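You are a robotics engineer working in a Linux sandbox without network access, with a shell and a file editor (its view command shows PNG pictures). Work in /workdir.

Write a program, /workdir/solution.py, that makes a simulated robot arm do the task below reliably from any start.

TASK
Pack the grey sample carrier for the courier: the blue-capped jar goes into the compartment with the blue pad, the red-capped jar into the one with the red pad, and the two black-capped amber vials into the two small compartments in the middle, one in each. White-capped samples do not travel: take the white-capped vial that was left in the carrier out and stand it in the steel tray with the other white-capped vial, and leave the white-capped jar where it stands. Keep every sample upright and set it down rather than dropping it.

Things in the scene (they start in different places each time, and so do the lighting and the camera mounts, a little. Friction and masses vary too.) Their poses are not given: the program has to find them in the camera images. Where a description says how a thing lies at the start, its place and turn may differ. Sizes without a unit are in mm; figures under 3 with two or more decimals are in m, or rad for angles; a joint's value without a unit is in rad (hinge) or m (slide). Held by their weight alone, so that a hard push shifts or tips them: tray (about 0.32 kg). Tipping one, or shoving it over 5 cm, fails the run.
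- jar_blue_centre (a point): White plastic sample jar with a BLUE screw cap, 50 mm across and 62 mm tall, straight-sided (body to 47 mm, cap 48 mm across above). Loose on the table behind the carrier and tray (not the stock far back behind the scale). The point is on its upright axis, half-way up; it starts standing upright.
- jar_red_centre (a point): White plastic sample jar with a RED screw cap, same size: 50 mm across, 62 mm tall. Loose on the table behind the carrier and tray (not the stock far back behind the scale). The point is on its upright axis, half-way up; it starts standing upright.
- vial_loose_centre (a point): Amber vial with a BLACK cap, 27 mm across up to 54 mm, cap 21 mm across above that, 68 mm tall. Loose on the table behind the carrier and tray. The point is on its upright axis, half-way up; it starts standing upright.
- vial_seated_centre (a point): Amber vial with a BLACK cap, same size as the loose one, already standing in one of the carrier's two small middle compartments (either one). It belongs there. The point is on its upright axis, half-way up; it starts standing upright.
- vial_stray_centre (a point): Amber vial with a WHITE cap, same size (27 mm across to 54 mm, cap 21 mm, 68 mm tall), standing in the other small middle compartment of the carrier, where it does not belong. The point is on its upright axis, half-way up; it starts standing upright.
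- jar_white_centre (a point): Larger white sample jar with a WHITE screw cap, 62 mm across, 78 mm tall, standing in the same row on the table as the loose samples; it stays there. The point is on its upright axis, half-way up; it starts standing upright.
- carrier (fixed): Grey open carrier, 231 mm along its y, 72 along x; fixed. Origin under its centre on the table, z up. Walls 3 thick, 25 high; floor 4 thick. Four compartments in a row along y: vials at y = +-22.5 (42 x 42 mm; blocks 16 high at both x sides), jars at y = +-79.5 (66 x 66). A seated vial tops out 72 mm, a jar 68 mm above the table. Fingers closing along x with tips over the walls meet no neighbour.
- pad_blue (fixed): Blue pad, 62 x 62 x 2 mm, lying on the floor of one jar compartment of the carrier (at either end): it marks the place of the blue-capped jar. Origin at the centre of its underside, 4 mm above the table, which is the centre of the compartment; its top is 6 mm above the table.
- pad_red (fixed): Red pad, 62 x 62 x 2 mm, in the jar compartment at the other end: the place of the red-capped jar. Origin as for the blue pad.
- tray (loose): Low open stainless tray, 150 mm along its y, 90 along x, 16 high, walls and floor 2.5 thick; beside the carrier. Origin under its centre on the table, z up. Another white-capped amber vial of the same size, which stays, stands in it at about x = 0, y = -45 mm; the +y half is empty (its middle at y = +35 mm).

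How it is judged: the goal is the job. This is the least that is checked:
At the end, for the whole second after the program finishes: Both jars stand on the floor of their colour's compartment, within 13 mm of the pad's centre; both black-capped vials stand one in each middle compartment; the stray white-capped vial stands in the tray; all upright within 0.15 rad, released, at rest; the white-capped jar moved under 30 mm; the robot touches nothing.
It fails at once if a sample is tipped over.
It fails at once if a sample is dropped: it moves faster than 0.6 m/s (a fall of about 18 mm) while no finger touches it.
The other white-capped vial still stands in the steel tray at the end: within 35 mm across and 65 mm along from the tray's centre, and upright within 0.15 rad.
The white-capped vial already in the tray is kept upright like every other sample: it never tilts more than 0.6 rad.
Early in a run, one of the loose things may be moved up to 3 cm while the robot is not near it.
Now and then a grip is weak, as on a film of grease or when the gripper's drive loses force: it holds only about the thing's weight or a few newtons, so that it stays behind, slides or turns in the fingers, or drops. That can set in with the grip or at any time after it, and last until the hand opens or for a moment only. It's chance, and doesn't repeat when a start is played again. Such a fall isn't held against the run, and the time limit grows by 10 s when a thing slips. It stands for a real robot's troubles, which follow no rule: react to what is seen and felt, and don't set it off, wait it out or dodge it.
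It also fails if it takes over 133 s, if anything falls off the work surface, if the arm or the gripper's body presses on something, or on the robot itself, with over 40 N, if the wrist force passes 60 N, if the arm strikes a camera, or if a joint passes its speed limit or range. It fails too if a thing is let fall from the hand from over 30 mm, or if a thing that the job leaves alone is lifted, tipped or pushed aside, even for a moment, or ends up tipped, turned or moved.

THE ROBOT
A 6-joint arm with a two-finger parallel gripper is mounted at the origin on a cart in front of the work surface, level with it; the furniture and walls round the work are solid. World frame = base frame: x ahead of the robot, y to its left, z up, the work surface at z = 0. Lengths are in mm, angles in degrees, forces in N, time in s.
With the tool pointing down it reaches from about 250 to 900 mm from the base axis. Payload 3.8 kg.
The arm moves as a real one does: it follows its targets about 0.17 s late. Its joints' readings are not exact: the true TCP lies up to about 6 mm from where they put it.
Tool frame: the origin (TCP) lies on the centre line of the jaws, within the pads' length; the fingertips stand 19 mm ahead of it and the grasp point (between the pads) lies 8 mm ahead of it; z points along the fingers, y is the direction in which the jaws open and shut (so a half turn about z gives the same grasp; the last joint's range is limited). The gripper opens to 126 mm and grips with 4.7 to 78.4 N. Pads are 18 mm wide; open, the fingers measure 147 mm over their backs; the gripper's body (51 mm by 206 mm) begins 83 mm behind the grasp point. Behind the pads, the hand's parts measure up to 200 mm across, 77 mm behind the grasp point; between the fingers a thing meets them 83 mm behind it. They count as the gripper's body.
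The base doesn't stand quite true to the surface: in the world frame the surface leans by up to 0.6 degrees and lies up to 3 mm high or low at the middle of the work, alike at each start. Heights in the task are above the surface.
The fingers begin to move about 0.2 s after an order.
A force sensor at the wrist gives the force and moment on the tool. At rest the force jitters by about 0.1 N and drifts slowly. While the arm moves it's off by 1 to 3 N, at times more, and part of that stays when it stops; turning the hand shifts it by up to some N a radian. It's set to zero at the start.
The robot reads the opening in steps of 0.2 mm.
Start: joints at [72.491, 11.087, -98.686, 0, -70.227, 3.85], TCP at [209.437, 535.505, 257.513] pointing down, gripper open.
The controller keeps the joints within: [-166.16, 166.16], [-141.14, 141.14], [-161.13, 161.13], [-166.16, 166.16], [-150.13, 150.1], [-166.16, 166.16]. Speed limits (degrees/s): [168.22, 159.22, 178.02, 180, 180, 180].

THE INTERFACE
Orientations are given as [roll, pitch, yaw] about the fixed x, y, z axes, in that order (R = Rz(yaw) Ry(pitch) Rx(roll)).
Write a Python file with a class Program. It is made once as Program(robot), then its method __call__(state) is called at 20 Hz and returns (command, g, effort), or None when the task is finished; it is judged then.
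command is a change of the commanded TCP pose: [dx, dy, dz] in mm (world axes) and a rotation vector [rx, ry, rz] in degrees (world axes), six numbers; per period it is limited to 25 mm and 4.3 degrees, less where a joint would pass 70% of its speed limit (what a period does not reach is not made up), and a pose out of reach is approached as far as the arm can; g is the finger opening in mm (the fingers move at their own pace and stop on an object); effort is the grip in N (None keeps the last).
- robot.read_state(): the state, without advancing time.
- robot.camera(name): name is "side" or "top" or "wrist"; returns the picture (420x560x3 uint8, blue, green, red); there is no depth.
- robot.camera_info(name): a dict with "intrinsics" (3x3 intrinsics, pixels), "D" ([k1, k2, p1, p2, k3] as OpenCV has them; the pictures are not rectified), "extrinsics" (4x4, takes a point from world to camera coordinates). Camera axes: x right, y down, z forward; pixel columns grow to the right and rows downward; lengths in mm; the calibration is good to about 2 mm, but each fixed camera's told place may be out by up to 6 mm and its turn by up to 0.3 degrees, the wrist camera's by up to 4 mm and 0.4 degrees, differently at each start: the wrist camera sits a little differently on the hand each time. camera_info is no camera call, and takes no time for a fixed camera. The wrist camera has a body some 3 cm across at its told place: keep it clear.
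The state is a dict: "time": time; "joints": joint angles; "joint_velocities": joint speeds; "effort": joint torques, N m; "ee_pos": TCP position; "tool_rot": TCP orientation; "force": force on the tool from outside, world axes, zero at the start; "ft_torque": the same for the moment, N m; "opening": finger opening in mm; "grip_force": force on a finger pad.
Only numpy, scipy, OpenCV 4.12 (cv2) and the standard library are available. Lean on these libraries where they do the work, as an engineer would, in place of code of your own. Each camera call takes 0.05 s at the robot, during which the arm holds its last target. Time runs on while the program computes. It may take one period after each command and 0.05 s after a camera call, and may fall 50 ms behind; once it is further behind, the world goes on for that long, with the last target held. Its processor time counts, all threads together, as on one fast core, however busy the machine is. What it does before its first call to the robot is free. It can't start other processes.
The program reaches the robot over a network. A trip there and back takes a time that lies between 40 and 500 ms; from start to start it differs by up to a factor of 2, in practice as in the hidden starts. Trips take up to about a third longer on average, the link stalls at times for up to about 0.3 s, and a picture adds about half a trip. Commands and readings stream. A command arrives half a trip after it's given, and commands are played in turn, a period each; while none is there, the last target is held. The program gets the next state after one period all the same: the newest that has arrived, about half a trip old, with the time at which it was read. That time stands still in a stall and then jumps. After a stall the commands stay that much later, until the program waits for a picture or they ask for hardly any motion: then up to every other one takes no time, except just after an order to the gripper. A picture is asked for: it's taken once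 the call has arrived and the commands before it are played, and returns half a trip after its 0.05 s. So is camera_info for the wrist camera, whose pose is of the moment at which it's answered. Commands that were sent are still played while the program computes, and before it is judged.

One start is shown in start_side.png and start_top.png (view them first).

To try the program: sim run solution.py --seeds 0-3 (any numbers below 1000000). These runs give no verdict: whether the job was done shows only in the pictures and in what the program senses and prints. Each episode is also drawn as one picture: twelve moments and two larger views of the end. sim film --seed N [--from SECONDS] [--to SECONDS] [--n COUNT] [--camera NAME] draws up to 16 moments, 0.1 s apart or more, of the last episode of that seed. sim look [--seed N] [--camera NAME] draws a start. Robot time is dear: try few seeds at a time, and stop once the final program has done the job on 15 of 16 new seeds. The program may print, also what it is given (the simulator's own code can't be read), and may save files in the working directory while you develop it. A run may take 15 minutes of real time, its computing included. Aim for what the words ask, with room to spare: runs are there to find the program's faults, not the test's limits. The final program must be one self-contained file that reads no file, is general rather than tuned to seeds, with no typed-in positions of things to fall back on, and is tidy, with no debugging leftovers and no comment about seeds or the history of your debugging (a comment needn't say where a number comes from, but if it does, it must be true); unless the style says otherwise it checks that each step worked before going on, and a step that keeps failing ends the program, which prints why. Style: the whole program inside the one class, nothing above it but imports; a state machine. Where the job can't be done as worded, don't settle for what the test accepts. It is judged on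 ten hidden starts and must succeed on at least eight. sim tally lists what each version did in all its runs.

View /workdir/start_side.png

View /workdir/start_top.png

```bash
cd /workdir; ls -la; sim --help; sim run --help; sim look --help; sim film --help; nproc; python3 -V
```

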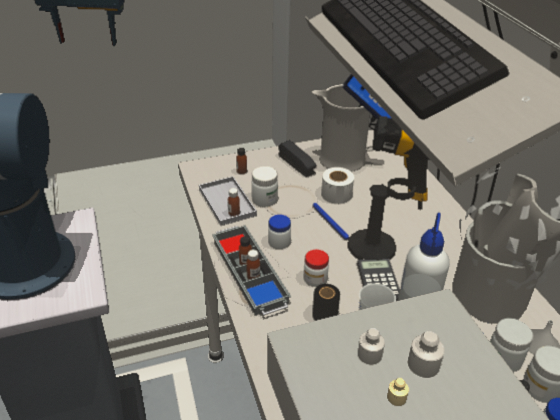

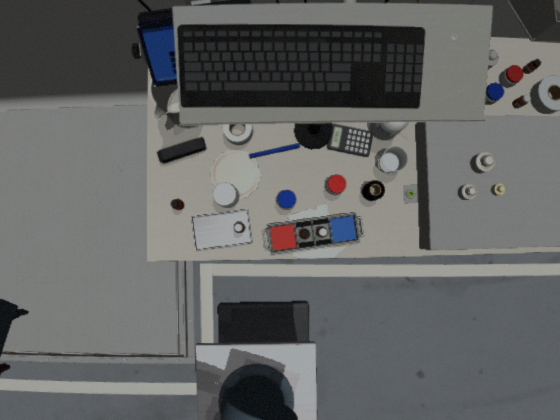

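```text
total 632
drwxr-xr-x  3 agent agent   4096 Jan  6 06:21 .
drwxr-xr-x 23 root  root    4096 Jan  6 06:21 ..
drwxr-xr-x  2 agent agent   4096 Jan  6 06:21 pics
-rw-r--r--  1 agent agent 318884 Jan  1  1970 start_side.png
-rw-r--r--  1 agent agent 315122 Jan  1  1970 start_top.png
usage: sim [-h] {run,look,film,tally} ...

positional arguments:
  {run,look,film,tally}

options:
  -h, --help            show this help message and exit
usage: sim run [-h] [--seeds SEEDS] [--film] program

positional arguments:
  program

options:
  -h, --help     show this help message and exit
  --seeds SEEDS
  --film
usage: sim look [-h] [--seed SEED] [--camera CAMERA]

options:
  -h, --help       show this help message and exit
  --seed SEED
  --camera CAMERA
usage: sim film [-h] [--seed SEED] [--from START] [--to STOP] [--n N]
                [--camera CAMERA]

options:
  -h, --help       show this help message and exit
  --seed SEED
  --from START
  --to STOP
  --n N
  --camera CAMERA
4
Python 3.13.15
```

```bash
cd /workdir; mkdir -p d; cat > probe.py <<'E'
import numpy as np, cv2, pickle, time
class Program:
    def __init__(s, robot):
        s.r=robot; s.n=0
    def __call__(s, st):
        print(st)
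        out={}
        for c in ('top','side','wrist'):
            i=s.r.camera_info(c); im=s.r.camera(c); print(c,i, s.r.read_state()['time'])
            out[c]=(im,i)
        pickle.dump(out,open('/workdir/d/probe.pkl','wb'))
        return None
E
sim run probe.py --seeds 0; for s in 1 2 3 4 5 6; do sim look --seed $s --camera top; done; ls pics
```

```text
seed 0: ran (2.09 s)
  peaks (forces smoothed over 0.04 s; joint_speed as a share of its limit): {'wrist_N': 0.03, 'joint_speed': 0.0}
  printed:
    {'time': 0.0, 'joints': array([ 7.24896171e+01,  1.11272206e+01, -9.87660783e+01,  4.68764497e-03,
           -7.02272468e+01,  3.84785628e+00]), 'joint_velocities': array([ 0.03253243, -0.01742886, -0.07739552, -0.0477058 , -0.06526803,
            0.0068148 ]), 'effort': array([ 7.22047948e-02, -5.09631120e+01,  2.33928791e+01, -8.81470476e-01,
           -2.48461960e-02,  1.65492774e-03]), 'ee_pos': array([209.19953386, 534.80389025, 256.42865271]), 'tool_rot': array([1.79996308e+02, 1.20569753e-01, 6.86401665e+01]), 'force': array([0., 0., 0.]), 'ft_torque': array([-8.42957531e-05, -1.18606818e-03,  7.17464974e-04]), 'grip_force': 0.0, 'opening': 126.08}
    top {'intrinsics': array([[515.137869  ,   0.        , 281.07103715],
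           [  0.        , 515.137869  , 201.5160379 ],
           [  0.        ,   0.        ,   1.        ]]), 'D': array([-0.13996439,  0.        ,  0.        ,  0.        ,  0.        ]), 'extrinsics': array([[ 2.68423117e-03, -9.99979340e-01,  5.84083838e-03,
            -4.24649310e+01],
           [-9.98450327e-01, -3.00470324e-03, -5.55690219e-02,
             5.26038432e+02],
           [ 5.55854238e-02, -5.68262689e-03, -9.98437764e-01,
             1.33861619e+03],
           [ 0.00000000e+00,  0.00000000e+00,  0.00000000e+00,
             1.00000000e+00]])} 0.1667
    side {'intrinsics': array([[605.7989748 ,   0.        , 272.69604759],
           [  0.        , 605.7989748 , 209.14033597],
           [  0.        ,   0.        ,   1.        ]]), 'D': array([0.05607744, 0.        , 0.        , 0.        , 0.        ]), 'extrinsics': array([[ 9.43567243e-01, -3.30779448e-01, -1.63038042e-02,
            -4.98162808e+02],
           [-2.17028931e-01, -5.80401545e-01, -7.84877373e-01,
             1.12809581e+02],
           [ 2.50158551e-01,  7.44122976e-01, -6.19436596e-01,
             1.26564903e+03],
           [ 0.00000000e+00,  0.00000000e+00,  0.00000000e+00,
             1.00000000e+00]])} 0.3917
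    wrist {'intrinsics': array([[331.37360314,   0.        , 282.38809661],
           [  0.        , 331.37360314, 205.68645142],
           [  0.        ,   0.        ,   1.        ]]), 'D': array([0.01824734, 0.        , 0.        , 0.        , 0.        ]), 'extrinsics': array([[ 9.31344867e-01, -3.64138351e-01,  2.30442243e-05,
             4.72283752e+00],
           [-3.51654665e-01, -8.99399315e-01,  2.59653361e-01,
             5.20443512e+02],
           [-9.45290209e-02, -2.41834929e-01, -9.65701885e-01,
             5.71139727e+02],
           [ 0.00000000e+00,  0.00000000e+00,  0.00000000e+00,
             1.00000000e+00]])} 0.7167
1 run
picture: /workdir/pics/look_1.png
picture: /workdir/pics/look_2.png
picture: /workdir/pics/look_3.png
picture: /workdir/pics/look_4.png
picture: /workdir/pics/look_5.png
picture: /workdir/pics/look_6.png
look_1.png
look_2.png
look_3.png
look_4.png
look_5.png
look_6.png
```

```bash
cd /workdir; cat > m.py <<'E'
import cv2, numpy as np, pickle
ims=[cv2.imread(f'pics/look_{s}.png') for s in range(1,7)]
print(ims[0].shape)
c=[cv2.resize(i[90:290,130:440],None,fx=2.5,fy=2.5,interpolation=cv2.INTER_CUBIC) for i in ims]
cv2.imwrite('d/m.png',np.vstack([np.hstack(c[i:i+2]) for i in (0,2,4)]))
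o=pickle.load(open('d/probe.pkl','rb'))
cv2.imwrite('d/w.png',np.hstack([o[k][0] for k in o]))
for k in o: print(k,np.linalg.inv(o[k][1]['extrinsics']).round(3))
E
python3 m.py
```

View /workdir/d/m.png

View /workdir/d/w.png

```text
(420, 560, 3)
top [[ 3.000000e-03 -9.980000e-01  5.600000e-02  4.509300e+02]
 [-1.000000e+00 -3.000000e-03 -6.000000e-03 -3.327700e+01]
 [ 6.000000e-03 -5.600000e-02 -9.980000e-01  1.366004e+03]
 [ 0.000000e+00  0.000000e+00  0.000000e+00  1.000000e+00]]
side [[ 9.440000e-01 -2.170000e-01  2.500000e-01  1.779200e+02]
 [-3.310000e-01 -5.800000e-01  7.440000e-01 -1.041106e+03]
 [-1.600000e-02 -7.850000e-01 -6.190000e-01  8.644090e+02]
 [ 0.000000e+00  0.000000e+00  0.000000e+00  1.000000e+00]]
wrist [[ 9.31000e-01 -3.52000e-01 -9.50000e-02  2.32607e+02]
 [-3.64000e-01 -8.99000e-01 -2.42000e-01  6.07928e+02]
 [ 0.00000e+00  2.60000e-01 -9.66000e-01  4.16416e+02]
 [ 0.00000e+00  0.00000e+00  0.00000e+00  1.00000e+00]]
```

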